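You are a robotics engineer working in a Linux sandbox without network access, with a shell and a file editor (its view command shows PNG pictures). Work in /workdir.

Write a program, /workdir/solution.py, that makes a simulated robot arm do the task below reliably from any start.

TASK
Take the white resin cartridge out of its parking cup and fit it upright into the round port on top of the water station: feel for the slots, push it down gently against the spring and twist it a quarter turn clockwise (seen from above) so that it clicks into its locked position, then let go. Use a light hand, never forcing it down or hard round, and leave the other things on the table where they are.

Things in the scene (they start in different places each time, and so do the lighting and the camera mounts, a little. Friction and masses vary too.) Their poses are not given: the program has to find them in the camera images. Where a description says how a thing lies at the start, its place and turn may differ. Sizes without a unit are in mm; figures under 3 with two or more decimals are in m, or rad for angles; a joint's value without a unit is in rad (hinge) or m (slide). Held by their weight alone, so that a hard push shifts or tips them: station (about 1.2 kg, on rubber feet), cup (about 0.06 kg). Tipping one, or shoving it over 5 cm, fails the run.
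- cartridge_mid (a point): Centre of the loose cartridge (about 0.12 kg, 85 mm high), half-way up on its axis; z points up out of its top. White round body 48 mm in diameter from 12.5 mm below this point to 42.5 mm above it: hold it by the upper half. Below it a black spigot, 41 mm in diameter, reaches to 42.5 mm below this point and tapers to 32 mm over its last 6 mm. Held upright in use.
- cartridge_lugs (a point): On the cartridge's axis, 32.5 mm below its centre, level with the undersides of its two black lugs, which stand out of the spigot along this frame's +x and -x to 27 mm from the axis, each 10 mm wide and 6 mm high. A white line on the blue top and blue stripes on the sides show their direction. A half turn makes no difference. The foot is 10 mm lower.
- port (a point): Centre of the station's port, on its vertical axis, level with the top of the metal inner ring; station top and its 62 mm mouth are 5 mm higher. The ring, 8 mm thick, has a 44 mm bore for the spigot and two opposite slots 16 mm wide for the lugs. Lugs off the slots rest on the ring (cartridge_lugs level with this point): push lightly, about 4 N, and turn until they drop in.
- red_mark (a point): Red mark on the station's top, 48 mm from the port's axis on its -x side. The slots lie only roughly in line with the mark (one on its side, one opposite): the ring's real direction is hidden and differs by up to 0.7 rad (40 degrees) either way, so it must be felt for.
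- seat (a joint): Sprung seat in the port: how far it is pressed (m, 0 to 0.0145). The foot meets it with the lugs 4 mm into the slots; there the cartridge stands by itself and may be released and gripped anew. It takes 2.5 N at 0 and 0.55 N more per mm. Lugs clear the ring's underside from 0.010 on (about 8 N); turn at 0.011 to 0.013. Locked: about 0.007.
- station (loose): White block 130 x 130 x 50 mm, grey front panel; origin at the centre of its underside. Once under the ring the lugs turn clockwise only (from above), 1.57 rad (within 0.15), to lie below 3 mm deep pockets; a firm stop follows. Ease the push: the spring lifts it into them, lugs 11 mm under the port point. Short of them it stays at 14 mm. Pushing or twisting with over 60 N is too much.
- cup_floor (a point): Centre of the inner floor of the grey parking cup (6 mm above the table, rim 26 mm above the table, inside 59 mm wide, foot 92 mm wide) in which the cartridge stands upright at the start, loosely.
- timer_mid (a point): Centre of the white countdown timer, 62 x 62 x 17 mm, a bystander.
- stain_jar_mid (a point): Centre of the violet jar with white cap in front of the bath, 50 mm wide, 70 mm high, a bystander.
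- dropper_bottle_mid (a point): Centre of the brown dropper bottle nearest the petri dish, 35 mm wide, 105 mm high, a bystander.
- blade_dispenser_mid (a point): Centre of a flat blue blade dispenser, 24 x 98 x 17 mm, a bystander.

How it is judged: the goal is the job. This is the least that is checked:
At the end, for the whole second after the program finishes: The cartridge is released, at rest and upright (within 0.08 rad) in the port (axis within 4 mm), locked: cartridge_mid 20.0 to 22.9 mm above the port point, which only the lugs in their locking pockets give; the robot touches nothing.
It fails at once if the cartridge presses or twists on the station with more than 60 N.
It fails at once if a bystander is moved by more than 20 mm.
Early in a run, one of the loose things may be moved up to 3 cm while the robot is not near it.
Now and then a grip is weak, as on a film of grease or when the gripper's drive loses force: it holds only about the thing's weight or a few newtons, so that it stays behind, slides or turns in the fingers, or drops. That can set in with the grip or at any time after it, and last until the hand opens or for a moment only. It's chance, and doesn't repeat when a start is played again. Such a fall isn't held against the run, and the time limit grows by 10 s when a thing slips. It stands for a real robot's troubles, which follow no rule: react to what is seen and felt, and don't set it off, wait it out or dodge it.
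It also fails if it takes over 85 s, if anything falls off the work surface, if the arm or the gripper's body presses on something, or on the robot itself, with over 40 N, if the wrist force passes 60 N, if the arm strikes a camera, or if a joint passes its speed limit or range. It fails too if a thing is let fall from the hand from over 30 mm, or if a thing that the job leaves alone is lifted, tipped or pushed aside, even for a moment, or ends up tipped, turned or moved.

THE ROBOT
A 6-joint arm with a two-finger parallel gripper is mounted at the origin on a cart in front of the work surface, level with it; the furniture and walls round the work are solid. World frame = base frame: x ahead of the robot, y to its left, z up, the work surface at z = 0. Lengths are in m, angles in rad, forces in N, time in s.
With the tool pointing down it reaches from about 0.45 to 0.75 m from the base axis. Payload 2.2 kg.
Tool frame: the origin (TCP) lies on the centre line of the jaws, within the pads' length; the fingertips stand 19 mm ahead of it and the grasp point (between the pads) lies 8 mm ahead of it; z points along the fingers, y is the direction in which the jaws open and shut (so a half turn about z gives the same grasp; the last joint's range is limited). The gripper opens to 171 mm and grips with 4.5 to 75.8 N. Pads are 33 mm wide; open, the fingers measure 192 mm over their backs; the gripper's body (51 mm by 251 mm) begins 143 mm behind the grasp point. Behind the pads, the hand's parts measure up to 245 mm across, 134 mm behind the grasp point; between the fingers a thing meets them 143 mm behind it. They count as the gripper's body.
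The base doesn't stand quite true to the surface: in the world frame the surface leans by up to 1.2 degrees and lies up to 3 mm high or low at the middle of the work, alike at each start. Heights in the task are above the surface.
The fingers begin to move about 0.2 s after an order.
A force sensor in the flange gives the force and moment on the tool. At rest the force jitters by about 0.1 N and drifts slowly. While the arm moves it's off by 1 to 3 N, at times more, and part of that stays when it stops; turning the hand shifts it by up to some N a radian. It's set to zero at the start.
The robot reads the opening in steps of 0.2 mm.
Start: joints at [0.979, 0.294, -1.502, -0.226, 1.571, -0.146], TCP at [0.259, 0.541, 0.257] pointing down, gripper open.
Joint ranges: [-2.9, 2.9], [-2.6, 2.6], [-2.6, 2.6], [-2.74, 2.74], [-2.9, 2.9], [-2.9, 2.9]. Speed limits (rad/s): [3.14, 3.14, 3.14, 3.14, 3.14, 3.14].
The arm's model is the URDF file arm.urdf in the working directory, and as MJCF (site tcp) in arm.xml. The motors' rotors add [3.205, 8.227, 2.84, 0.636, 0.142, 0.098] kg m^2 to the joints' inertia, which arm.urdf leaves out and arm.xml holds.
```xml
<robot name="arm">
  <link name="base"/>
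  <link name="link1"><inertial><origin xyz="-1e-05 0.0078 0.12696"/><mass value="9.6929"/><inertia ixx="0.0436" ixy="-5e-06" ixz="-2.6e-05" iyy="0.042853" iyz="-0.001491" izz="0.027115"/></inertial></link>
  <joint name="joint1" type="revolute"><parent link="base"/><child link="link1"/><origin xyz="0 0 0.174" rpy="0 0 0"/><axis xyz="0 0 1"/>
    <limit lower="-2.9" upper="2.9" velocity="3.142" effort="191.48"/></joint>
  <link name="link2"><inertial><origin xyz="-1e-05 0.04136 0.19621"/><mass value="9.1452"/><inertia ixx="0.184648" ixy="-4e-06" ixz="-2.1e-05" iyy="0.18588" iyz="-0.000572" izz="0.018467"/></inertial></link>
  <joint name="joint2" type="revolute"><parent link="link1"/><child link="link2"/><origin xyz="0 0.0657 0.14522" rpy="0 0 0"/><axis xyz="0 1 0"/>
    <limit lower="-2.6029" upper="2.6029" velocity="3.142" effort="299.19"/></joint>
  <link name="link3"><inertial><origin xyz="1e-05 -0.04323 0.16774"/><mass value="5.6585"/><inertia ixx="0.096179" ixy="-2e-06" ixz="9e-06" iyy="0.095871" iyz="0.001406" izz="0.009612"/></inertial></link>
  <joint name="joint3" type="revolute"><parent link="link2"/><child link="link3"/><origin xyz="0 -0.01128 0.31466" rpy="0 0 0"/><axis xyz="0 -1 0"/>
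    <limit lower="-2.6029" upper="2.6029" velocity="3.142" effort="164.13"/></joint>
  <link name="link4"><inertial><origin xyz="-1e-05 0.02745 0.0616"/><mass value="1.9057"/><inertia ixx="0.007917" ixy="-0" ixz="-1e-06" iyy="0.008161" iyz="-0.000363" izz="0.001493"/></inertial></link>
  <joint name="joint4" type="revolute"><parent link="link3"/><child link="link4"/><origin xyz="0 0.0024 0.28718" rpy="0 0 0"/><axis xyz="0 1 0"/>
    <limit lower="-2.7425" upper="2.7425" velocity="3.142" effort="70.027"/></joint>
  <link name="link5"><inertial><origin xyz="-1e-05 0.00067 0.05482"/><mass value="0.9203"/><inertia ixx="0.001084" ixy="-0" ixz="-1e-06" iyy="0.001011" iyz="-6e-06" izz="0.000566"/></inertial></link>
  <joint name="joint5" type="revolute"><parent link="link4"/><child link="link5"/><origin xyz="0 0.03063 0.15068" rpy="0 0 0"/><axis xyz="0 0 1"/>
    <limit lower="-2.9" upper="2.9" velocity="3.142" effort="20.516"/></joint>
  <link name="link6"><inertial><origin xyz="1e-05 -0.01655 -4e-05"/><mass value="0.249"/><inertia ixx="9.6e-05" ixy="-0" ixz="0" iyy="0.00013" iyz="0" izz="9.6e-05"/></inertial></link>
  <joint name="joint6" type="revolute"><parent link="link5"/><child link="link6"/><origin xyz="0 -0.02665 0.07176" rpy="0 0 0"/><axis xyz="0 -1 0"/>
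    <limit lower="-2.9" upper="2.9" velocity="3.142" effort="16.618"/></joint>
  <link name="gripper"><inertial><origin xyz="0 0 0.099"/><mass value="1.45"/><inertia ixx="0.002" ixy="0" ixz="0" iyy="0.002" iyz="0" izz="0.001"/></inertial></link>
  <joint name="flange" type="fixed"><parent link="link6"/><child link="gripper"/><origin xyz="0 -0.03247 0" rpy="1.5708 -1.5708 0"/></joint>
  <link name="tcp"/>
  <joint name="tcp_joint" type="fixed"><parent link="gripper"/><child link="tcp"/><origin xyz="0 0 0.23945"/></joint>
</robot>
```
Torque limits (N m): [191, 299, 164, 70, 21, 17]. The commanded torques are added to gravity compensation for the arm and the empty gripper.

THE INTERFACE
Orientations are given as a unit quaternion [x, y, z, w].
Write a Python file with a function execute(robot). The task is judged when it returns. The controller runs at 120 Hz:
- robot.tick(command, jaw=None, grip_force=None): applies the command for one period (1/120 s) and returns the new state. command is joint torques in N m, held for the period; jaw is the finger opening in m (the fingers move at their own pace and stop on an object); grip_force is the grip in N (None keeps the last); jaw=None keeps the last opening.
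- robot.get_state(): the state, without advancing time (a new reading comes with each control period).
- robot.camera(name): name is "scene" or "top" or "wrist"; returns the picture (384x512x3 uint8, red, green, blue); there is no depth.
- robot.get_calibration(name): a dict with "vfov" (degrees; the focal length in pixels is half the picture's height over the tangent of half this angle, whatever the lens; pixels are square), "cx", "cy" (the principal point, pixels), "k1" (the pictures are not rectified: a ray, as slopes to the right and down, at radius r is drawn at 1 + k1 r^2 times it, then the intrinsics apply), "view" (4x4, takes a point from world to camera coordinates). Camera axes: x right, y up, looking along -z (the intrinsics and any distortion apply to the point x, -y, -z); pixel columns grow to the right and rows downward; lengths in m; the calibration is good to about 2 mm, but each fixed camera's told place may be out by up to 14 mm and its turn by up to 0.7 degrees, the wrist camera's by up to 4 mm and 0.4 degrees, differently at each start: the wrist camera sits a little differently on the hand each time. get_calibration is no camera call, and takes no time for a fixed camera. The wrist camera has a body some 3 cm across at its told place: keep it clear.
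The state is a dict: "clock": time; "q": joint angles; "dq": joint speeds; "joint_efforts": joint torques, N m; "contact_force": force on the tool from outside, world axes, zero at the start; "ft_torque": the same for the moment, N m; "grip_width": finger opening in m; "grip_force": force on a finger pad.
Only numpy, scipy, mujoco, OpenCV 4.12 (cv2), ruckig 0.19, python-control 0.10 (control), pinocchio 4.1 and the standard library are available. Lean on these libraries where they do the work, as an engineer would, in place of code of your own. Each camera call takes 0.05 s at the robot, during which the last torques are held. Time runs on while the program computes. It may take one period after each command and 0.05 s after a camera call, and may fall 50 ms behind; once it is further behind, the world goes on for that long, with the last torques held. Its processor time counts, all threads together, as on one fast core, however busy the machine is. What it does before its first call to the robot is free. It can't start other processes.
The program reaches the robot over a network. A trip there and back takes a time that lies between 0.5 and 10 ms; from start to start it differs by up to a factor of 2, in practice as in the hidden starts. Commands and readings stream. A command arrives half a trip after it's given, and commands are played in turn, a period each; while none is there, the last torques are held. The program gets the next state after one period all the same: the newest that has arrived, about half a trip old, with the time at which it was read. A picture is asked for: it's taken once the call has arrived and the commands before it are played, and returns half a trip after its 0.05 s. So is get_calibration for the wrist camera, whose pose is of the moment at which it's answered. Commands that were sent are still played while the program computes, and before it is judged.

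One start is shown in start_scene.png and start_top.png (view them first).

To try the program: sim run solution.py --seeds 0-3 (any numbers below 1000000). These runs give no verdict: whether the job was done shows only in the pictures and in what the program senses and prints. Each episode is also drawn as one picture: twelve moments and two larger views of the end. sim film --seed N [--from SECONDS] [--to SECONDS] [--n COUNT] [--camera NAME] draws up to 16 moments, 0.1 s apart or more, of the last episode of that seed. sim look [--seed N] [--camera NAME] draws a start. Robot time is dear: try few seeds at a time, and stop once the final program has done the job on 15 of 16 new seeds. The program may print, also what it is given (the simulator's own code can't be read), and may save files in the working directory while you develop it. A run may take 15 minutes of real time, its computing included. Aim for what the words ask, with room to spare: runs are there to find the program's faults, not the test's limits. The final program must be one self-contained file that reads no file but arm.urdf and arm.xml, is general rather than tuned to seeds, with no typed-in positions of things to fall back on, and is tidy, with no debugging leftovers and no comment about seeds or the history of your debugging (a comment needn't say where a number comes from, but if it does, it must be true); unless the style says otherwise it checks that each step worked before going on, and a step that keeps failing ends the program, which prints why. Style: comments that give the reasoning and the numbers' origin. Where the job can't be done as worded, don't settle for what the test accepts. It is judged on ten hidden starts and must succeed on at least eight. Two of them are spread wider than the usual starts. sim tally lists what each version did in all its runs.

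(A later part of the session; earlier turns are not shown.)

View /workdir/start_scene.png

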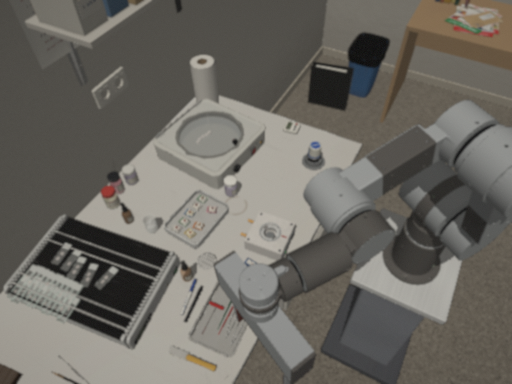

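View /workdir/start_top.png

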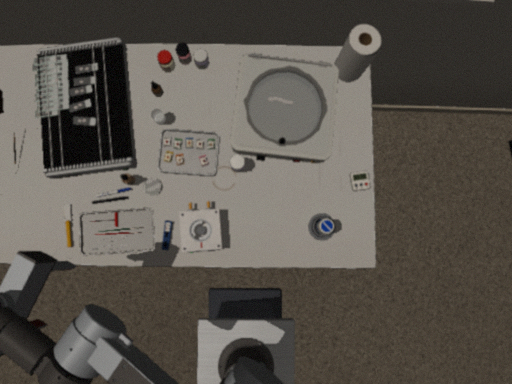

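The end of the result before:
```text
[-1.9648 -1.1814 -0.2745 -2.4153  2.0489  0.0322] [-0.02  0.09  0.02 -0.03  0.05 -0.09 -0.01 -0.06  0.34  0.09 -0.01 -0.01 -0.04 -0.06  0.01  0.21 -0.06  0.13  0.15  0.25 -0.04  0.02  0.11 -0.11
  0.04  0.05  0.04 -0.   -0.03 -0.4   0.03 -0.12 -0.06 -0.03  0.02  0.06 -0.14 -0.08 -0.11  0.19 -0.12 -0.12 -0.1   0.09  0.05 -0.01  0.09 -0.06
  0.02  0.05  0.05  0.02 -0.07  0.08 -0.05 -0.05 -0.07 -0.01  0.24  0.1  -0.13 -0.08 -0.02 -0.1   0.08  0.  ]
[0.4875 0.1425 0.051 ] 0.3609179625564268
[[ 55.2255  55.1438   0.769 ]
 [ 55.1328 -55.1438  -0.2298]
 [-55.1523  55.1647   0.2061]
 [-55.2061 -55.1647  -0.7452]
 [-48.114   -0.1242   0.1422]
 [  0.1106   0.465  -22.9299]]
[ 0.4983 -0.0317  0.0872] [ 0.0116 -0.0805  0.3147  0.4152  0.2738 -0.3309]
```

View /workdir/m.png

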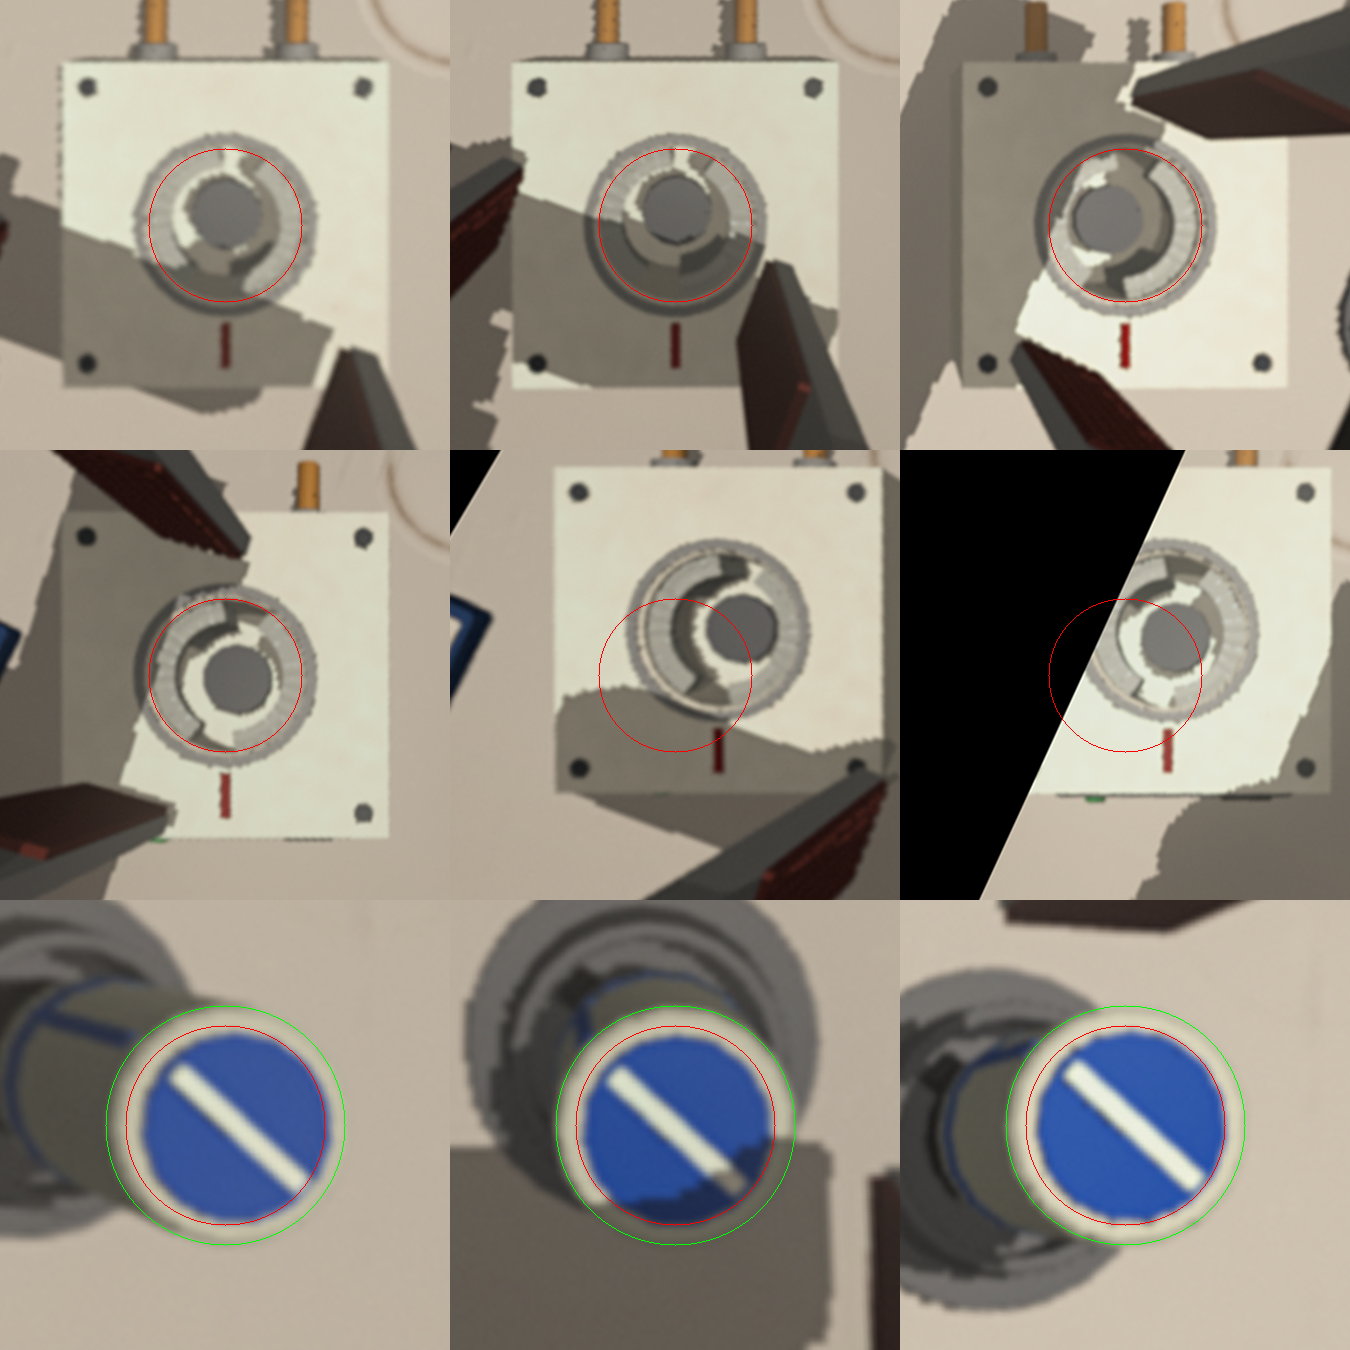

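```bash
cd /workdir; cat > solution.py <<'E'
"""Fit the resin cartridge into the water station's bayonet port.

1. The top camera finds the station and the cartridge roughly.
2. Three wrist pictures of the station's screws, with the hand turned between them, give the
   station's pose, the lean of the bench and the wrist camera's true mounting. The same turn
   shows how the force sensor's offset depends on the hand's direction.
3. The cartridge is gripped, carried over and set on the ring. The slots are felt for, then it
   is pushed down, turned to the stop and let up into the pockets.
4. The hand lets go and looks at the result.

The wrist camera checks between the steps that the cartridge has not moved in the fingers. If a
step goes wrong the cartridge is set down, and the next try starts from whatever is then seen.

Units are m, rad, N and s. Numbers marked (task) come from the task's description, and those
marked (measured) from pictures and logs of this robot. The rest are design choices.
"""
from collections import namedtuple

import cv2
import mujoco
import numpy as np
from ruckig import InputParameter, Ruckig, Synchronization, Trajectory
from scipy.optimize import least_squares
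from scipy.spatial.transform import Rotation

DT = 1 / 120
MAX_TRIES = 6
LAST_TRY_AT = 70.0          # a try takes 15 s or more, and 85 s are allowed

# Cartridge
LENGTH = 0.085              # (task)
BODY_WIDTH = 0.048          # (task)
TOP_TO_LUGS = 0.075         # 42.5 mm to the centre and 32.5 mm on to the lugs (task)
WEIGHT = 1.2                # 0.12 kg (task)
DISC_RADIUS = 0.019         # the blue top (measured)
CUP_FLOOR = 0.006           # (task)

# Station; its features are given from the middle of its top, with the red mark on -x
STATION_HEIGHT = 0.050      # (task)
RING_BELOW_TOP = 0.005      # (task)
MARK = (-0.048, 0.0)        # (task)
SCREWS = 0.055 * np.array([[1, 1], [1, -1], [-1, 1], [-1, -1]])     # (measured)
SCREW_RADIUS = 0.0035       # (measured)
NIPPLES = [(0.085, 0.028), (0.085, -0.028)]                         # brass (measured)

# Depths of the lugs' undersides below the top of the ring (task)
SEAT_DEPTH = 0.004          # the foot meets the seat
TURN_DEPTH = 0.016          # seat pressed 12 mm, the middle of the range for turning
LOCK_DEPTHS = (0.0096, 0.0125)      # in the pockets; short of them it is 14 mm

# Feeling and turning
SWEEP = 0.9                 # slots within 0.7 of the mark (task), 0.11 of play in them, margin
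FEEL_PUSH = 4.0             # (task)
MAX_PUSH = 14.0             # the spring takes 9.1 N at the turning depth (task)
MAX_TWIST = 0.2             # N m: 8 N at the lugs, yet well above the friction of turning
QUARTER = np.pi / 2

# Hand
GRIP_FORCE = 35.0
OPENING = 0.070             # 11 mm each side of the body; keeps the fingers over the cup's foot
GRIP_BELOW_TOP = 0.015      # of the TCP: the fingertips end 34 mm down, on the upper half
LOOK_ABOVE_TOP = 0.050      # of the TCP: the fingertips clear the cartridge by 31 mm
CARRY_HEIGHT = 0.085        # of the foot: clears the 70 mm jar, and the station by 35 mm


class Setback(Exception):
    """A step went wrong in a way that letting go and looking again can mend."""


class Failure(Exception):
    """The job cannot go on."""


def wrap(angle, around=0.0, period=2 * np.pi):
    """The angle's equivalent that lies nearest to `around`."""
    return around + (angle - around + period / 2) % period - period / 2


def transform(rotation, position):
    matrix = np.eye(4)
    matrix[:3, :3], matrix[:3, 3] = rotation, position
    return matrix


def from_vector(vector):
    """A rigid transform from a shift and a rotation vector."""
    return transform(Rotation.from_rotvec(vector[3:6]).as_matrix(), vector[:3])


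def level_frame(position, yaw=0.0):
    return from_vector(np.r_[position, 0.0, 0.0, yaw])


def apply(matrix, points):
    return np.asarray(points) @ matrix[:3, :3].T + matrix[:3, 3]


def heading(yaw):
    return np.array([np.cos(yaw), np.sin(yaw), 0.0])


def bearing(point):
    """Direction from the base: a hand with this yaw has its last joint near mid-range."""
    return np.arctan2(point[1], point[0])


# --------------------------------------------------------------------------------------- arm

class Arm:
    """Torque control of the arm, along a reference pose (x, y, z, yaw, tilt x, tilt y).

    Poses and forces are in the bench frame: the base frame, turned so that z is square to the
    work surface once that has been measured. Without tilt the fingers point straight down.
    """

    BANDWIDTH = 28.0        # rad/s; leaves phase margin for a period plus the network's trip
    FRICTION = np.array([1.2, 3.0, 1.6, 0.7, 0.15, 0.12])   # N m, a little under (measured)
    SPEED = np.array([0.35, 0.35, 0.25, 1.7, 0.8, 0.8])     # 1.7 rad/s is 55 % of the limit
    ACCEL = np.array([0.8, 0.8, 0.6, 5.0, 2.0, 2.0])
    BUMP = 18.0             # N; above the sensor's errors, far below the 40 N allowed

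    def __init__(self, robot):
        self.model = mujoco.MjModel.from_xml_path("arm.xml")
        self.model.opt.gravity[:] = 0       # the robot adds gravity compensation itself
        self.data = mujoco.MjData(self.model)
        self.robot = robot
        self.state = robot.get_state()
        self.q_ref = np.array(self.state["q"])
        self.dq_ref = np.zeros(6)
        self.integral = np.zeros(6)
        self.velocity = np.zeros(6)
        self.jaw = None
        self.offsets = np.zeros((3, 6))     # sensor offset = [1, cos yaw, sin yaw] @ offsets
        self.samples = []
        self.wrench = np.zeros(6)           # force and moment, less the offset, smoothed
        self.set_bench(np.eye(3))

    def set_bench(self, rotation):
        """Adopt a bench frame and express the present reference pose in it."""
        self.bench = rotation
        hand = self.hand(self.q_ref)
        axis = np.cross([0, 0, -1], hand[:3, 2])
        tilt = axis / np.sinc(np.arccos(min(-hand[2, 2], 1.0)) / np.pi)
        x_axis = Rotation.from_rotvec(-tilt).apply(hand[:3, 0])
        yaw = wrap(np.arctan2(x_axis[1], x_axis[0]), self.q_ref[0] - self.q_ref[5])
        self.pose = np.r_[hand[:3, 3], yaw, tilt[:2]]

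    def hand(self, q=None):
        """The tool frame at these joint angles, by default the measured ones."""
        self.data.qpos[:] = self.state["q"] if q is None else q
        mujoco.mj_kinematics(self.model, self.data)
        return transform(self.bench.T @ self.data.site_xmat[0].reshape(3, 3),
                         self.bench.T @ self.data.site_xpos[0])

    @staticmethod
    def orientation(pose):
        cos, sin = np.cos(pose[3]), np.sin(pose[3])
        tilt = cv2.Rodrigues(np.array([pose[4], pose[5], 0.0]))[0]
        return tilt @ np.array([[cos, sin, 0], [sin, -cos, 0], [0, 0, -1]])

    def solve(self, pose, q):
        """Inverse kinematics by Newton steps from the nearby q; None if out of reach."""
        goal = self.orientation(pose)
        jacobian = np.zeros((6, 6))
        for _ in range(8):
            hand = self.hand(q)
            turn = 0.5 * np.cross(hand[:3, :3].T, goal.T).sum(axis=0)
            error = np.r_[self.bench @ (pose[:3] - hand[:3, 3]), self.bench @ turn]
            mujoco.mj_comPos(self.model, self.data)
            mujoco.mj_jacSite(self.model, self.data, jacobian[:3], jacobian[3:], 0)
            q = q + np.linalg.solve(jacobian, error)
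            if np.abs(error).max() < 1e-4:
                return q if np.all(np.abs(q) < self.model.jnt_range[:, 1] - 0.03) else None
        return None

    def reaches(self, *poses):
        """Whether straight moves through these poses stay within the joints' ranges."""
        q, start = self.q_ref, self.pose
        for pose in poses:
            for between in np.linspace(start, pose, 9)[1:]:
                q = self.solve(between, q)
                if q is None:
                    return False
            start = pose
        return True

    def step(self, pose, soft_twist=False):
        """One period of computed-torque control towards the pose."""
        q_ref = self.solve(pose, self.q_ref)
        if q_ref is None:
            raise Failure("the arm came to the end of its reach")
        dq_ref = (q_ref - self.q_ref) / DT
        ddq_ref = (dq_ref - self.dq_ref) / DT
        self.pose, self.q_ref, self.dq_ref = np.array(pose), q_ref, dq_ref

        self.data.qpos[:], self.data.qvel[:] = self.state["q"], self.state["dq"]
        mujoco.mj_forward(self.model, self.data)
        inertia = np.zeros((6, 6))
        mujoco.mj_fullM(self.model, self.data, inertia)
        omega = np.full(6, self.BANDWIDTH)
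        if soft_twist:      # about 15 N m/rad, so that the twist builds up slowly at a stop
            omega[5] = 12.0
        # The reading belongs to the start of this period, the reference to its end.
        spring = inertia @ (omega ** 2 * (q_ref - dq_ref * DT - self.state["q"]))
        self.integral += spring * omega / 6 * DT
        torque = (spring + self.integral + self.data.qfrc_bias
                  + inertia @ (ddq_ref + 1.6 * omega * (dq_ref - self.state["dq"]))
                  + self.FRICTION * np.tanh(dq_ref / 0.005))
        self.state = self.robot.tick(torque, self.jaw, GRIP_FORCE)

        raw = np.r_[self.state["contact_force"] @ self.bench, self.state["ft_torque"] @ self.bench]
        basis = np.array([1.0, np.cos(pose[3]), np.sin(pose[3])])
        self.samples.append(np.r_[basis, raw])
        self.wrench += 0.4 * (raw - basis @ self.offsets - self.wrench)

    def hold(self, seconds):
        self.velocity[:] = 0
        for _ in range(round(seconds / DT)):
            self.step(self.pose)

    def move(self, position, yaw=None, tilt=(0.0, 0.0), pace=1.0):
        """A straight, jerk-limited move through free space; it backs off if it meets anything."""
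        goal = np.r_[position, self.pose[3] if yaw is None else yaw, tilt]
        if not self.reaches(goal):
            raise Failure(f"the pose {np.round(goal[:4], 3)} is out of reach")
        plan, path = InputParameter(6), Trajectory(6)
        plan.current_position, plan.target_position = self.pose, goal
        plan.max_velocity = self.SPEED * pace
        plan.max_acceleration = self.ACCEL * pace
        plan.max_jerk = self.ACCEL * pace * 8
        plan.synchronization = Synchronization.Phase
        Ruckig(6).calculate(plan, path)
        self.velocity[:] = 0
        for time in np.arange(DT, path.duration + DT, DT):
            pose, speed, _ = path.at_time(min(time, path.duration))
            self.step(np.array(pose))
            if np.linalg.norm(self.wrench[:3]) > self.BUMP:
                self.velocity = np.array(speed)
                for _ in range(60):
                    self.comply(0.002 * self.wrench[2])
                raise Setback("the hand met something on its way")

    def comply(self, rise=0.0, spin=0.0):
        """One period at the given upward and turning speeds, giving way to sideways force.

        The servo is about 10 N/mm stiff, so 1 mm/s per N closes the force loop at about
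        10 rad/s, well below the servo's bandwidth. The first newton is sensor error.
        """
        side = self.wrench[:2]
        size = np.linalg.norm(side)
        give = side / max(size, 1e-6) * np.clip(0.001 * (size - 1.0), 0.0, 0.010)
        self.velocity += 0.3 * (np.r_[give, rise, spin, 0.0, 0.0] - self.velocity)
        self.step(self.pose + self.velocity * DT, soft_twist=True)

    def press(self, push, spin=0.0):
        """One period of regulating the downward push."""
        self.comply(np.clip(0.0013 * (self.wrench[2] - push), -0.008, 0.010), spin)

    def learn_offsets(self, since):
        """Fit the sensor's offset to the hand's yaw, from samples of a free turn."""
        samples = np.array(self.samples[since:])
        self.offsets = np.linalg.lstsq(samples[:, :3], samples[:, 3:], rcond=None)[0]

    def tare(self, lift=0.0):
        """Stand still and take the present reading as an upward force of `lift`."""
        self.hold(0.3)
        mean = np.mean(self.samples[-24:], axis=0)
        self.wrench = np.array([0, 0, lift, 0, 0, 0.0])
        self.offsets[0] += mean[3:] - mean[:3] @ self.offsets - self.wrench


# ------------------------------------------------------------------------------------ vision

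class View:
    """A picture with the camera's intrinsics and pose (x right, y down, z ahead)."""

    def __init__(self, image, calibration, pose):
        focal = image.shape[0] / 2 / np.tan(np.radians(calibration["vfov"]) / 2)
        self.matrix = np.array([[focal, 0, calibration["cx"]],
                                [0, focal, calibration["cy"]], [0, 0, 1]])
        self.distortion = np.array([calibration["k1"], 0, 0, 0])
        self.image, self.pose = image, pose

    def patch(self, frame, half, pixel):
        """The picture as it lies on the frame's xy plane: columns along x, rows along y."""
        count = round(half / pixel)
        to_camera = np.linalg.inv(self.pose) @ frame
        grid = np.array([[pixel, 0, -count * pixel], [0, pixel, -count * pixel], [0, 0, 1]])
        homography = to_camera[:3, [0, 1, 3]] @ grid
        maps = cv2.initUndistortRectifyMap(self.matrix, self.distortion, np.linalg.inv(homography),
                                           np.eye(3), (2 * count + 1,) * 2, cv2.CV_32FC1)
        # The added 8 grey levels keep noise in dark places from looking like colour.
        return cv2.remap(self.image, *maps, cv2.INTER_LINEAR).astype(np.float32) + 8


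def told_pose(calibration):
    return np.linalg.inv(calibration["view"]) @ np.diag([1.0, -1, -1, 1])


def slopes(camera, points):
    """The rays from a camera pose to the points, as slopes to the right and down."""
    local = apply(np.linalg.inv(camera), points)
    return local[..., :2] / local[..., 2:]


def spots(image, size):
    """How far each place stands out above its surroundings, for spots `size` pixels wide."""
    return cv2.GaussianBlur(image, (0, 0), size / 4) - cv2.GaussianBlur(image, (0, 0), size)


def peak(score):
    """A map's highest value, and its place in pixels from the middle."""
    _, value, _, place = cv2.minMaxLoc(score)
    return value, np.array(place) - (np.array(score.shape[::-1]) - 1) / 2


def radii(count):
    return np.hypot(*np.mgrid[-count:count + 1, -count:count + 1])


def search_station(view, centre, reach, yaws, pixel):
    """Best match (position, yaw) of the station's pattern of screws, mark and nipples.

    The white block itself can be as bright as the bench, so its outline is of no use. Logs of
    the colours make the contrasts the same in light and shadow, and each feature's vote is
    capped so that no single strong spot can outweigh the pattern.
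    """
    margin = round(0.095 / pixel)
    red, green, blue = cv2.split(np.log(view.patch(level_frame(centre), reach + 0.095, pixel)))
    size = 2 * SCREW_RADIUS / pixel
    dark = np.clip(spots(-green, size) / 0.12, -1, 1)
    reddish = np.clip(spots(red - green, size) / 0.10, -1, 1)
    brassy = np.clip(spots(red - blue, 1.5 * size) / 0.20, -1, 1)
    # The top is blank round the screws; this tells it from clutter, which has spots everywhere.
    busy = -np.minimum(cv2.blur(np.abs(dark), (round(size),) * 2), 1)
    features = ([(dark, screw) for screw in SCREWS] + [(1.5 * reddish, MARK)]
                + [(0.5 * brassy, nipple) for nipple in NIPPLES]
                + [(0.5 * busy, screw * scale) for screw in SCREWS for scale in ((1, .5), (.5, 1))])
    side = len(dark) - 2 * margin
    best = (-np.inf, None, None)
    for yaw in yaws:
        turn = level_frame(np.zeros(3), yaw)[:2, :2]
        score = np.zeros((side, side), np.float32)
        for votes, place in features:
            column, row = np.round(turn @ place / pixel).astype(int) + margin
            score += votes[row:row + side, column:column + side]
        value, place = peak(score)
        if value > best[0]:
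            best = (value, centre + np.r_[place * pixel, 0], yaw)
    return best[1:]


def find_screws(view, centre, yaw):
    """The screws clearly seen near a rough station pose: (places on the station, points seen)."""
    pixel = 0.00025
    template = cv2.GaussianBlur((radii(28) > SCREW_RADIUS / pixel).astype(np.float32), (0, 0), 3)
    places, points = [], []
    for screw in np.c_[SCREWS, np.zeros(4)]:
        expected = apply(level_frame(centre, yaw), screw)
        grey = view.patch(level_frame(expected), 0.013, pixel)[..., 1]
        match, place = peak(cv2.matchTemplate(grey, template, cv2.TM_CCOEFF_NORMED))
        if match > 0.8:     # one half hidden or cut by a shadow's edge would mislead
            places.append(screw)
            points.append(expected + np.r_[place * pixel, 0])
    return np.reshape(places, (-1, 3)), np.reshape(points, (-1, 3))


def blueness(patch):
    """About 0 for white and grey and 0.5 for the cartridge's top, in light or shadow."""
    return (patch[..., 2] - patch[..., 0]) / (patch[..., 2] + patch[..., 0])


def search_disc(view, frame, reach, pixel):
    """Place in the frame's plane of the blue disc with a pale rim, or None."""
    distance = radii(round(BODY_WIDTH / 2 / pixel)) * pixel
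    inside = distance < DISC_RADIUS - 0.002
    rim = (distance > DISC_RADIUS + 0.002) & (distance < BODY_WIDTH / 2)
    kernel = (inside / inside.sum() - rim / rim.sum()).astype(np.float32)
    blue = np.minimum(blueness(view.patch(frame, reach + BODY_WIDTH / 2, pixel)), 0.4)
    contrast, place = peak(cv2.matchTemplate(blue, kernel, cv2.TM_CCORR))
    return place * pixel if contrast > 0.17 else None


Disc = namedtuple("Disc", "centre radius line")


def measure_disc(view, frame, reach):
    """The blue top as it appears in the frame's plane, with its white line's angle; or None."""
    rough = search_disc(view, frame, reach, 0.001)
    if rough is None:
        return None
    pixel, count = 0.00025, 100
    blue = blueness(view.patch(frame @ level_frame(np.r_[rough, 0]), count * pixel, pixel))
    inside = radii(count) * pixel < 0.014
    level = np.median(blue[inside]) - 0.22

    # The edge is where each ray from the middle first leaves the blue. Rays that run along the
    # white line end early, and the robust fit drops them.
    rays = cv2.warpPolar(blue, (count, 90), (count, count), count, cv2.INTER_LINEAR)[:, 56:]
    first = np.argmax(rays < level, axis=1)
    used = np.flatnonzero(first > 0)
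    if len(used) < 50:
        return None
    inner, outer = rays[used, first[used] - 1], rays[used, first[used]]
    distance = (55 + first[used] + (inner - level) / (inner - outer)) * pixel
    edge = distance[:, None] * np.c_[np.cos(used * np.pi / 45), np.sin(used * np.pi / 45)]
    fit = least_squares(lambda c: np.hypot(*(edge - c[:2]).T) - c[2], [0, 0, np.median(distance)],
                        loss="cauchy", f_scale=0.0003, x_scale=0.001, xtol=1e-4)
    if np.sum(np.abs(fit.fun) < 0.0007) < 50:
        return None

    rows, columns = (np.mgrid[-count:count + 1, -count:count + 1]) * pixel
    inside = np.hypot(columns - fit.x[0], rows - fit.x[1]) < 0.8 * fit.x[2]
    moments = cv2.moments(np.maximum(level - blue, 0) * inside)
    line = 0.5 * np.arctan2(2 * moments["mu11"], moments["mu20"] - moments["mu02"])
    return Disc(rough + fit.x[:2], fit.x[2], line)


# --------------------------------------------------------------------------------------- job

class Job:
    """The steps of the task, and what is known about the station and the cartridge."""

    def __init__(self, robot):
        self.robot = robot
        self.arm = Arm(robot)
        self.lens = robot.get_calibration("wrist")
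        self.mount = np.linalg.inv(self.arm.hand()) @ told_pose(self.lens)
        self.station = None         # middle of the station's top
        self.mark = None            # the station's yaw: the line through the red mark
        self.slot = None            # direction of the slots, once felt
        self.top = None             # middle of the cartridge's top, as last known
        self.held = None            # level frame at the gripped top, in the tool frame
        self.held_disc = None       # how the top looked in that frame
        self.lug_offset = None      # lugs' direction less the hand's yaw

    # Looking

    def wrist_view(self):
        """A picture from rest, because the torques are frozen while it is taken."""
        self.arm.hold(0.15)
        image = self.robot.camera("wrist")
        self.arm.state = self.robot.get_state()
        return View(image, self.lens, self.arm.hand() @ self.mount)

    def top_view(self):
        self.arm.hold(0.1)
        calibration = self.robot.get_calibration("top")
        pose = transform(self.arm.bench.T, np.zeros(3)) @ told_pose(calibration)
        return View(self.robot.camera("top"), calibration, pose)

    @property
    def table(self):
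        return self.station[2] - STATION_HEIGHT

    def survey(self):
        """Find both things from above, anywhere in the arm's reach ahead of it."""
        view = self.top_view()
        middle, reach = np.array([0.6, 0.0]), 0.5
        self.station, self.mark = search_station(view, np.r_[middle, STATION_HEIGHT], reach,
                                                 np.arange(-np.pi, np.pi, 0.05), 0.0025)
        height = CUP_FLOOR + LENGTH
        place = search_disc(view, level_frame(np.r_[middle, height]), reach, 0.002)
        if place is None:
            raise Failure("the top camera does not show the cartridge")
        self.top = np.r_[middle + place, height]

    def sight_screws(self, view):
        """Screws in a wrist view. The search spans the top camera's error plus a 3 cm shift."""
        yaws = self.mark + np.arange(-0.6, 0.61, 0.03)
        return find_screws(view, *search_station(view, self.station, 0.07, yaws, 0.0015))

    def calibrate(self):
        """Fit the station's pose and the camera's mounting to views from three directions."""
        arm = self.arm
        sightings, since = [], None
        for turn, height in ((1.6, 0.15), (0.0, 0.10), (-1.6, 0.10)):
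            arm.move(self.station + [0, 0, height], bearing(self.station) + turn)
            since = since or len(arm.samples)
            view = self.wrist_view()
            places, points = self.sight_screws(view)
            if len(places) >= 2:
                self.place_station(places, points)
                sightings.append((arm.hand(), places, slopes(view.pose, points)))
        if sum(len(places) for _, places, _ in sightings) < 6:
            raise Setback("the wrist camera does not show the station")
        arm.learn_offsets(since)

        # Residuals are in pixels. The told mounting is good to 4 mm and 0.4 degrees (task),
        # which settles what turning about one axis cannot show.
        start = level_frame(self.station, self.mark)
        focal = view.matrix[0, 0]
        prior = 0.15 / np.repeat([0.002, 0.004], 3)

        def residuals(x):
            station, mount = start @ from_vector(x[:6]), self.mount @ from_vector(x[6:])
            errors = [(slopes(hand @ mount, apply(station, places)) - seen).ravel() * focal
                      for hand, places, seen in sightings]
            return np.concatenate(errors + [x[6:] * prior])

        fit = least_squares(residuals, np.zeros(12), loss="soft_l1", f_scale=0.4, x_scale=0.001,
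                            ftol=1e-4)
        station = start @ from_vector(fit.x[:6])
        if np.abs(fit.fun).max() > 2.0 or station[2, 2] < np.cos(0.05):
            raise Setback("the views of the station disagree")
        self.mount = self.mount @ from_vector(fit.x[6:])
        arm.set_bench(Rotation.from_rotvec(np.cross([0, 0, 1], station[:3, 2])).as_matrix())
        self.station = arm.bench.T @ station[:3, 3]
        self.mark = wrap(bearing(arm.bench.T @ station[:3, 0]), self.mark)

    def place_station(self, places, points):
        """Update the station's place and yaw from two or more screws, if they fit its pattern."""
        model, seen = places[:, :2] @ [1, 1j], points[:, :2] @ [1, 1j]
        yaw = wrap(np.angle(np.vdot(model - model.mean(), seen - seen.mean())), self.mark)
        centres = seen - model * np.exp(1j * yaw)
        if np.abs(centres - centres.mean()).max() > 0.004:
            return False
        self.station[:2] = centres.mean().real, centres.mean().imag
        if self.slot is not None:
            self.slot += yaw - self.mark
        self.mark = yaw
        return True

    def update_station(self, view):
        places, points = self.sight_screws(view)
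        return len(places) >= 2 and self.place_station(places, points)

    def locate_cartridge(self):
        """Triangulate the standing cartridge's top from two views; returns its lugs' direction."""
        arm = self.arm
        above = np.array([0, 0, LOOK_ABOVE_TOP])
        sightings = []
        yaw = np.clip(arm.pose[3], bearing(self.top) - 1.8, bearing(self.top) + 1.8)
        for yaw in (yaw, yaw - 1.4 * np.sign(yaw - bearing(self.top))):
            arm.move(self.top + above, yaw)
            view = self.wrist_view()
            disc = measure_disc(view, level_frame(self.top), 0.08)
            if disc is None:
                raise Setback("the cartridge does not stand where it was expected")
            self.top = self.top + np.r_[disc.centre, 0]
            sightings.append((view.pose, slopes(view.pose, self.top)))
            if np.linalg.norm((self.top - self.station)[:2]) < 0.04:
                self.update_station(view)
        fit = least_squares(lambda top: np.concatenate(
            [slopes(camera, top) - seen for camera, seen in sightings]), self.top, x_scale=0.001)
        if np.abs(fit.fun).max() > 0.005:
            raise Setback("the views of the cartridge disagree")
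        self.top = fit.x
        return disc.line

    # The cartridge in the hand

    def held_top(self):
        return (self.arm.hand() @ self.held)[:3, 3]

    def depth(self, top=None):
        """How far the lugs are below the top of the ring."""
        top = self.held_top() if top is None else top
        return self.station[2] - RING_BELOW_TOP - (top[2] - TOP_TO_LUGS)

    def lugs(self):
        return self.arm.pose[3] + self.lug_offset

    def slipped(self, view=None):
        """Whether the cartridge has moved in the fingers; if so, its place there is updated.

        The camera looks at the top from 84 mm aside and about 205 mm above, so a slide of
        1.5 mm along the axis shows as a shift of 0.6 mm.
        """
        view = view or self.wrist_view()
        frame = self.arm.hand() @ self.held
        disc = measure_disc(view, frame, 0.02)
        if disc is None or self.arm.state["grip_width"] < BODY_WIDTH - 0.006:
            raise Setback("the cartridge is no longer in the fingers")
        shift = disc.centre - self.held_disc.centre
        turn = wrap(disc.line - self.held_disc.line, period=np.pi)
        if np.linalg.norm(shift) < 0.0006 and abs(turn) < 0.05:
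            return False
        camera = apply(np.linalg.inv(frame), view.pose[:3, 3])
        seen = disc.centre - camera[:2]
        slide = camera[2] * (shift @ seen) / (seen @ seen)
        self.held = self.held @ level_frame([0, 0, slide], turn)
        self.lug_offset += turn
        print(f"the cartridge slid {slide * 1000:+.1f} mm and turned {turn:+.2f} rad in the fingers")
        return True

    def check_grip(self, step):
        if self.slipped():
            raise Setback(f"the grip slipped while {step}")

    def grip(self, yaw):
        """Grip the standing cartridge by its upper half and note how it sits in the hand."""
        arm = self.arm
        arm.move(self.top + [0, 0, LOOK_ABOVE_TOP - 0.015], yaw)
        arm.move(self.top - [0, 0, GRIP_BELOW_TOP], pace=0.5)
        arm.tare(lift=WEIGHT)       # from here on, the reading is what supports the cartridge
        arm.jaw = 0.0
        closed = 0
        for _ in range(round(2.0 / DT)):
            arm.comply()
            closed += arm.state["grip_width"] < BODY_WIDTH + 0.002
            if closed * DT > 0.25:
                break
        view = self.wrist_view()
        disc = measure_disc(view, level_frame(self.top), 0.015)
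        if disc is None or abs(arm.state["grip_width"] - BODY_WIDTH) > 0.004:
            raise Setback("the fingers did not close on the cartridge")
        self.top = self.top + np.r_[disc.centre, 0]
        self.held = np.linalg.inv(arm.hand()) @ level_frame(self.top, disc.line)
        self.held_disc = Disc(np.zeros(2), disc.radius, 0.0)
        self.lug_offset = disc.line - arm.pose[3]

    def release(self):
        arm = self.arm
        if self.held is not None:
            self.top = self.held_top()
        self.held = None
        arm.jaw = OPENING
        for _ in range(round(2.0 / DT)):
            arm.hold(DT)
            if arm.state["grip_width"] > OPENING - 0.003:
                break
        else:
            raise Failure("the fingers do not open")
        arm.move(np.r_[arm.pose[:2], max(arm.pose[2], self.top[2] + LOOK_ABOVE_TOP)])

    def move_top(self, top, yaw=None, pace=1.0):
        """Move so that the held cartridge's top comes to this point."""
        yaw = self.arm.pose[3] if yaw is None else yaw
        offset = Arm.orientation(np.r_[top, yaw, 0, 0]) @ self.held[:3, 3]
        self.arm.move(top - offset, yaw, pace=pace)

    # Steps

    def lift(self):
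        """Raise the cartridge, trying the grip first while the foot is still within the cup."""
        start = self.arm.pose[:3].copy()
        self.arm.move(start + [0, 0, 0.012], pace=0.4)
        if self.slipped():
            self.move_top(self.top, pace=0.4)
            raise Setback("the grip slipped while lifting")
        self.move_top(np.r_[self.top[:2], self.table + CARRY_HEIGHT + LENGTH], pace=0.7)

    def set_on_ring(self):
        """Carry the cartridge over and lower it with its lugs just past where slots can be.

        Starting there makes it rest on the ring, which gives the true depth by touch, and lets
        the search run clockwise, the way of the lock.
        """
        arm = self.arm
        self.lug_offset = wrap(self.lug_offset, self.mark - bearing(self.station) - 0.7, np.pi)
        slipped = False
        for _ in range(3):
            # The station may have been moved. Stopping 30 mm short keeps its screws in view.
            yaw = self.mark + SWEEP - self.lug_offset
            self.move_top(np.r_[self.station[:2], self.table + CARRY_HEIGHT + LENGTH]
                          - 0.03 * heading(yaw), yaw, pace=0.8)
            view = self.wrist_view()
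            slipped |= self.slipped(view)
            if not self.update_station(view):
                continue
            self.move_top(self.station + [0, 0, LENGTH + 0.015], self.mark + SWEEP - self.lug_offset)
            self.move_top(self.station + [0, 0, LENGTH + 0.002], pace=0.5)
            arm.tare()
            self.touch_down()
            slipped |= self.slipped()
            if self.depth() > -0.003:
                if slipped:
                    raise Setback("the grip slipped on the way to the port")
                return
            print("the spigot did not enter the bore")
            self.move_top(self.held_top() + [0, 0, 0.03])
        raise Failure("the cartridge could not be brought into the port")

    def touch_down(self):
        """Sink until the light push has been carried for a quarter of a second."""
        carried = 0
        for _ in range(round(8.0 / DT)):
            if self.arm.wrench[2] < 1.5 and self.depth() < -0.003:
                self.arm.comply(-0.012)
            else:
                self.arm.press(FEEL_PUSH)
            carried = carried + 1 if self.arm.wrench[2] > FEEL_PUSH - 1.0 else 0
            if carried * DT > 0.25 or self.depth() > SEAT_DEPTH + 0.002:
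                return
        raise Setback("nothing was felt under the cartridge")

    def feel_for_slots(self):
        """Turn under a light push until the lugs drop.

        The lugs have 0.22 rad of play in the slots. At 0.3 rad/s they sink 1.2 mm in about half
        of that, so the turn ends near the middle, without striking the far wall.
        """
        arm = self.arm
        ring = self.depth()
        for end in (SWEEP, -SWEEP, SWEEP):
            way = np.sign(self.mark + end - self.lugs())
            while way * (self.mark + end - self.lugs()) > 0.02:
                arm.press(FEEL_PUSH, 0.3 * way)
                caught = -way * arm.wrench[5] > MAX_TWIST
                if caught:      # a lug has met a slot's far wall: unload it and let it sink
                    for tick in range(60):
                        arm.press(FEEL_PUSH, -0.3 * way * (tick < 20))
                if self.depth() - ring > 0.0012:
                    self.check_grip("feeling for the slots")
                    self.station[2] -= ring
                    self.slot = self.lugs()
                    return
                if caught:
                    raise Setback("the cartridge sticks on the ring")
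            if end < 0:
                self.check_grip("feeling for the slots")
        raise Setback("no slots were felt")

    def keep_depth(self, spin=0.0):
        """One period of going to the turning depth, giving way rather than pushing too hard."""
        rise = np.clip(6.0 * (self.depth() - TURN_DEPTH), -0.012, 0.012)
        self.arm.comply(max(rise, 0.002 * (self.arm.wrench[2] - MAX_PUSH)), spin)

    def push_down(self):
        for _ in range(round(3.0 / DT)):
            self.keep_depth()
            if self.depth() > TURN_DEPTH - 0.0004:
                self.check_grip("pushing down")
                return
        raise Setback("the cartridge does not go down under a light push")

    def twist(self):
        """Turn clockwise, slowly towards the end, until the stop is felt; then back off it."""
        arm = self.arm
        while arm.wrench[5] < MAX_TWIST and self.slot - self.lugs() < QUARTER + 0.35:
            left = QUARTER - 0.1 - (self.slot - self.lugs())
            self.keep_depth(-np.clip(3.0 * left, 0.12, 0.6))
        stopped = arm.wrench[5] >= MAX_TWIST
        for tick in range(45):
            self.keep_depth(0.25 * (tick < 30))
        self.check_grip("twisting")
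        turned = self.slot - self.lugs()
        if not stopped or turned < QUARTER - 0.3:
            raise Setback(f"the twist ended at {turned:.2f} rad, not at the stop")

    def ease(self):
        """Rise with the spring until the fingers carry no load, so nothing jumps on release."""
        unloaded = 0
        for _ in range(round(3.0 / DT)):
            self.arm.press(WEIGHT)
            unloaded += self.arm.wrench[2] < WEIGHT + 1.0
            if unloaded * DT > 0.2:
                return

    def try_once(self):
        """Look at the cartridge and do what remains. True if it is seen to be locked."""
        line = self.locate_cartridge()
        depth = self.depth(self.top)
        in_port = np.linalg.norm((self.top - self.station)[:2]) < 0.008 and depth > -0.003
        if in_port and LOCK_DEPTHS[0] < depth < LOCK_DEPTHS[1] and self.slot is not None:
            turned = wrap(self.slot - line, QUARTER, np.pi)
            if abs(turned - QUARTER) < 0.35:
                print(f"locked: turned {turned:.2f} rad, lugs {depth * 1000:.1f} mm deep")
                return True
        if self.arm.state["clock"] > LAST_TRY_AT:
            raise Failure("the cartridge is not locked and there is no time for another try")

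        # The body is round, so the grip's yaw is free. It is chosen so that searching and
        # locking, 3.5 rad at the most, are centred in the last joint's range.
        if in_port:
            self.grip(bearing(self.station) + (0.8 if depth > SEAT_DEPTH / 2 else 1.0))
            around = self.mark if self.slot is None or depth < 0.008 else self.slot - QUARTER / 2
            self.lug_offset = wrap(self.lugs(), around, np.pi) - self.arm.pose[3]
            if depth < SEAT_DEPTH / 2:
                self.touch_down()
        else:
            self.grip(wrap(line - self.mark + bearing(self.station) + 0.7,
                           bearing(self.top), np.pi))
            self.lift()
            self.set_on_ring()
        if self.depth() < 0.003:
            self.feel_for_slots()
        elif self.slot is None:
            self.slot = self.lugs()
        self.push_down()
        self.twist()
        return False

    def run(self):
        for _ in range(3):
            try:
                self.survey()
                self.calibrate()
                break
            except Setback as setback:
                print(f"setback: {setback}")
        else:
            raise Failure("the station could not be located")
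        self.arm.jaw = OPENING
        for _ in range(MAX_TRIES):
            try:
                if self.try_once():
                    return
            except Setback as setback:
                print(f"setback at {self.arm.state['clock']:.1f} s: {setback}")
            if self.held is not None and self.depth() > -0.003:
                self.ease()
            self.release()
        raise Failure(f"the cartridge is not locked after {MAX_TRIES} tries")


def execute(robot):
    cv2.setNumThreads(1)
    job = Job(robot)
    try:
        job.run()
    except (Failure, Setback) as failure:
        print(f"giving up: {failure}")
    job.arm.hold(0.2)
E
cat > dev/hook.py <<'E'

# ---- development wrapper (appended to a copy of solution.py)
import pickle as _pk, hashlib as _h, traceback as _tb
np.set_printoptions(precision=4,suppress=True,linewidth=150)
_execute=execute; _L=[]; _P=[]; _E=[]; _J=[]
def _wrap(cls,name):
    f=getattr(cls,name)
    def g(self,*a,**k):
        if not _J:_J.append(self)
        t=self.arm.state['clock']; _E.append((t,name)); _inject(self,name)
        r=f(self,*a,**k)
        if name in _SHOW:
            s=f"  {t:5.1f} {name}"
            if name in('survey','calibrate'): s+=f" st {self.station} mark {self.mark:.3f} top {self.top} lean {self.arm.bench[:2,2]} mount {self.mount[:3,3]}"
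            elif name=='locate_cartridge': s+=f" top {self.top} h {(self.top[2]-self.table)*1e3:.1f} off {(self.top-self.station)[:2]*1e3} line {r:.2f}"
            elif self.held is not None: s+=f" depth {self.depth()*1e3:.2f} lug-mark {self.lugs()-self.mark:.3f} off {(self.held_top()-self.station)[:2]*1e3} w {self.arm.wrench.round(2)}"
            print(s)
        return r
    setattr(cls,name,g)
_SHOW='survey calibrate locate_cartridge grip set_on_ring feel_for_slots push_down twist ease'.split()
for _n in _SHOW+['lift','release','touch_down']:_wrap(Job,_n)
_st=Arm.step
def _step(self,*a,**k):
    _st(self,*a,**k); s=self.state; j=_J[0] if _J else None
    h=j is not None and j.held is not None
    _L.append(np.r_[s['clock'],self.wrench,self.pose,j.depth() if h else np.nan,s['grip_width'],s['grip_force'],self.q_ref-self.dq_ref*0-s['q'],s['q']])
Arm.step=_step
_md=measure_disc; _D=[]
def measure_disc(v,f,r):
    d=_md(v,f,r); _D.append((_L[-1][0],d)); return d
_vi=View.__init__
def _vinit(self,im,c,p):
    _vi(self,im,c,p); j=_J[0]; _P.append((j.arm.state['clock'],im,c,p,None if j.station is None else j.station.copy(),j.mark,None if j.top is None else j.top.copy()))
View.__init__=_vinit
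def _inject(job,name): pass
#INJECT
def execute(robot):
    try:_execute(robot)
    except Exception:_tb.print_exc()
    k=_h.md5(repr(_P[0][2]['vfov']).encode()).hexdigest()[:5]
    L=np.array(_L); print('log',k,'maxF',np.abs(L[:,3]).max().round(1),'maxTz',np.abs(L[:,6]).max().round(2),'discs',[None if d is None else (round(t,1),*(d.centre*1e3).round(2).tolist(),round(float(d.radius)*1e3,2),round(float(d.line),3)) for t,d in _D] if _VERB else '')
    _pk.dump((L,_P,_E),open(f'dev/log_{k}.pkl','wb'))
_VERB=True
E
cat > dev/run.sh <<'E'
#!/bin/bash
cd /workdir; cat solution.py dev/hook.py $2 > dev/t.py; sim run dev/t.py --seeds $1
E
chmod +x dev/run.sh
cat > dev/plot.py <<'E'
import pickle,sys,numpy as np,cv2,matplotlib; matplotlib.use('Agg'); import matplotlib.pyplot as P
L,pics,E=pickle.load(open(f'dev/log_{sys.argv[1]}.pkl','rb'))
t0=float(sys.argv[2]) if len(sys.argv)>2 else 0; t1=float(sys.argv[3]) if len(sys.argv)>3 else 999
L=L[(L[:,0]>t0)&(L[:,0]<t1)];t=L[:,0]
f,a=P.subplots(6,1,figsize=(18,14),sharex=True)
a[0].plot(t,L[:,1:4]);a[1].plot(t,L[:,6]);a[2].plot(t,np.clip(L[:,13]*1e3,-20,30));a[3].plot(t,L[:,10]);a[4].plot(t,L[:,14]*1e3,t,L[:,15]);a[5].plot(t,L[:,16:22]*1e3)
for x,n in zip(a,'F Tz depth yaw grip err'.split()):
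    x.grid();x.set_ylabel(n)
for te,n in E:
    if t0<te<t1:a[0].axvline(te,c='k',lw=.5);a[0].text(te,a[0].get_ylim()[1],n,rotation=30)
P.tight_layout();P.savefig('g.png',dpi=90)
im=[cv2.putText(p[1][...,::-1].copy(),f'{p[0]:.1f}',(5,20),0,.7,(0,0,255),2) for p in pics if t0<p[0]<t1][:16]
while len(im)%4:im.append(im[0]*0)
cv2.imwrite('m.png',np.vstack([np.hstack(im[i:i+4]) for i in range(0,len(im),4)]))
E
for s in $(seq 7 30); do sim look --seed $s --camera top >/dev/null; done
cat > dev/tv.py <<'E'
import sys,pickle,time,glob; sys.path.insert(0,'.'); from solution import *
cv2.setNumThreads(1)
c={'vfov': 50.011, 'cx': 249.78, 'cy': 188.9, 'k1': -0.082, 'view': np.array([[-0.019 , -0.9998, -0.0111,  0.0252],[ 0.9964, -0.0198,  0.082 , -0.5416],[-0.0822, -0.0095,  0.9966, -1.3213],[0,0,0,1]])}
out=[]
for i in [*range(1,7),*range(9,33)]:
    im=cv2.imread(f'pics/look_{i}.png'); v=View(im[...,::-1].copy(),c,told_pose(c)); t=time.time()
    s,y=search_station(v,np.array([.6,0,.05]),.5,np.arange(-np.pi,np.pi,.05),.0025); p=search_disc(v,level_frame([.6,0,.091]),.5,.002)
    print(i,s.round(3),round(y,2),p+[.6,0],round(time.time()-t,3))
    px=lambda P:tuple(np.round(cv2.projectPoints(apply(np.linalg.inv(v.pose),[P]),np.zeros(3),np.zeros(3),v.matrix,v.distortion)[0].ravel()).astype(int).tolist())
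    cv2.line(im,px(s),px(s-.048*heading(y)),(0,255,0)); cv2.circle(im,px(np.r_[p+[.6,0],.091]),10,(0,0,255)); out.append(im[120:280,100:420])
cv2.imwrite('m.png',np.vstack([np.hstack(out[i:i+5]) for i in range(0,30,5)]))
L,pics=pickle.load(open('dev/p1.pkl','rb'))
for im,c,q in pics:
    v=View(im,c,told_pose(c)); t=time.time(); s,y=search_station(v,np.array([.48,.155,.05]),.07,.3+np.arange(-.6,.61,.03),.0015); a,b=find_screws(v,s,y); t1=time.time()
    print(s,y,len(a),t1-t,measure_disc(v,level_frame([.49,-.013,.091]),.08),time.time()-t1)
E
python3 dev/tv.py
```

View /workdir/m.png

```text
1 [0.48 0.16 0.05] 0.36 [ 0.488 -0.014] 0.169
2 [0.642 0.31  0.05 ] 1.86 [0.492 0.208] 0.141
3 [ 0.467 -0.225  0.05 ] 0.06 [0.404 0.038] 0.136
4 [0.455 0.025 0.05 ] -0.34 [ 0.404 -0.18 ] 0.121
5 [0.485 0.072 0.05 ] -0.19 [ 0.444 -0.06 ] 0.108
6 [ 0.497 -0.235  0.05 ] -0.14 [0.436 0.044] 0.103
9 [ 0.5   -0.132  0.05 ] -0.19 [0.498 0.044] 0.107
10 [ 0.43 -0.1   0.05] 0.26 [0.416 0.06 ] 0.107
11 [ 0.428 -0.322  0.05 ] 0.21 [0.524 0.116] 0.108
12 [0.44 0.12 0.05] -0.29 [ 0.472 -0.084] 0.112
13 [0.45  0.072 0.05 ] -0.39 [ 0.434 -0.194] 0.11
14 [ 0.52  -0.088  0.05 ] -0.29 [0.552 0.054] 0.111
15 [0.47  0.145 0.05 ] -0.19 [ 0.586 -0.04 ] 0.116
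16 [ 0.375 -0.29   0.05 ] 0.31 [0.484 0.082] 0.109
17 [ 0.428 -0.192  0.05 ] -0.34 [ 0.502 -0.004] 0.109
18 [ 0.51  -0.058  0.05 ] -0.14 [ 0.462 -0.28 ] 0.106
19 [ 0.48  -0.143  0.05 ] -0.09 [0.48 0.07] 0.117
20 [ 0.44 -0.08  0.05] -0.34 [0.526 0.116] 0.101
21 [ 0.478 -0.225  0.05 ] -0.34 [0.362 0.182] 0.121
22 [0.225 0.052 0.05 ] -0.99 [0.498 0.078] 0.127
23 [0.605 0.225 0.05 ] -2.69 [0.456 0.04 ] 0.11
24 [ 0.418 -0.308  0.05 ] 0.11 [0.44  0.222] 0.105
25 [ 0.522 -0.088  0.05 ] -0.34 [0.516 0.23 ] 0.108
26 [0.47  0.062 0.05 ] 0.01 [ 0.44  -0.162] 0.105
27 [ 0.387 -0.21   0.05 ] -0.14 [0.448 0.108] 0.104
28 [0.432 0.135 0.05 ] 0.16 [ 0.564 -0.154] 0.103
29 [0.655 0.322 0.05 ] 1.96 [0.416 0.106] 0.121
30 [ 0.42  -0.132  0.05 ] -0.34 [0.498 0.094] 0.117
31 [ 0.455 -0.018  0.05 ] -0.19 [ 0.376 -0.186] 0.132
32 [ 0.395 -0.235  0.05 ] 0.06 [0.428 0.222] 0.136
[0.4845 0.1445 0.05  ] 0.3900000000000006 3 0.014017105102539062 Disc(centre=array([ 0.00662923, -0.01597029]), radius=np.float64(0.018085199571828803), line=np.float64(0.8370798393753419)) 0.011934518814086914
[0.4845 0.143  0.05  ] 0.3900000000000006 2 0.013117313385009766 None 0.0012094974517822266
[0.486 0.143 0.05 ] 0.3900000000000006 3 0.012542486190795898 None 0.000989675521850586
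[0.489 0.143 0.05 ] 0.3600000000000006 3 0.012636661529541016 None 0.0010645389556884766
[0.5085 0.1355 0.05  ] 0.33000000000000057 3 0.013067245483398438 Disc(centre=array([ 0.00645845, -0.0160793 ]), radius=np.float64(0.017947014222228972), line=np.float64(0.8390796084396978)) 0.004622697830200195
[0.507 0.131 0.05 ] 0.33000000000000057 2 0.013203859329223633 Disc(centre=array([ 0.00531669, -0.02012814]), radius=np.float64(0.01799979806510303), line=np.float64(0.8338308117643058)) 0.0047795772552490234
```

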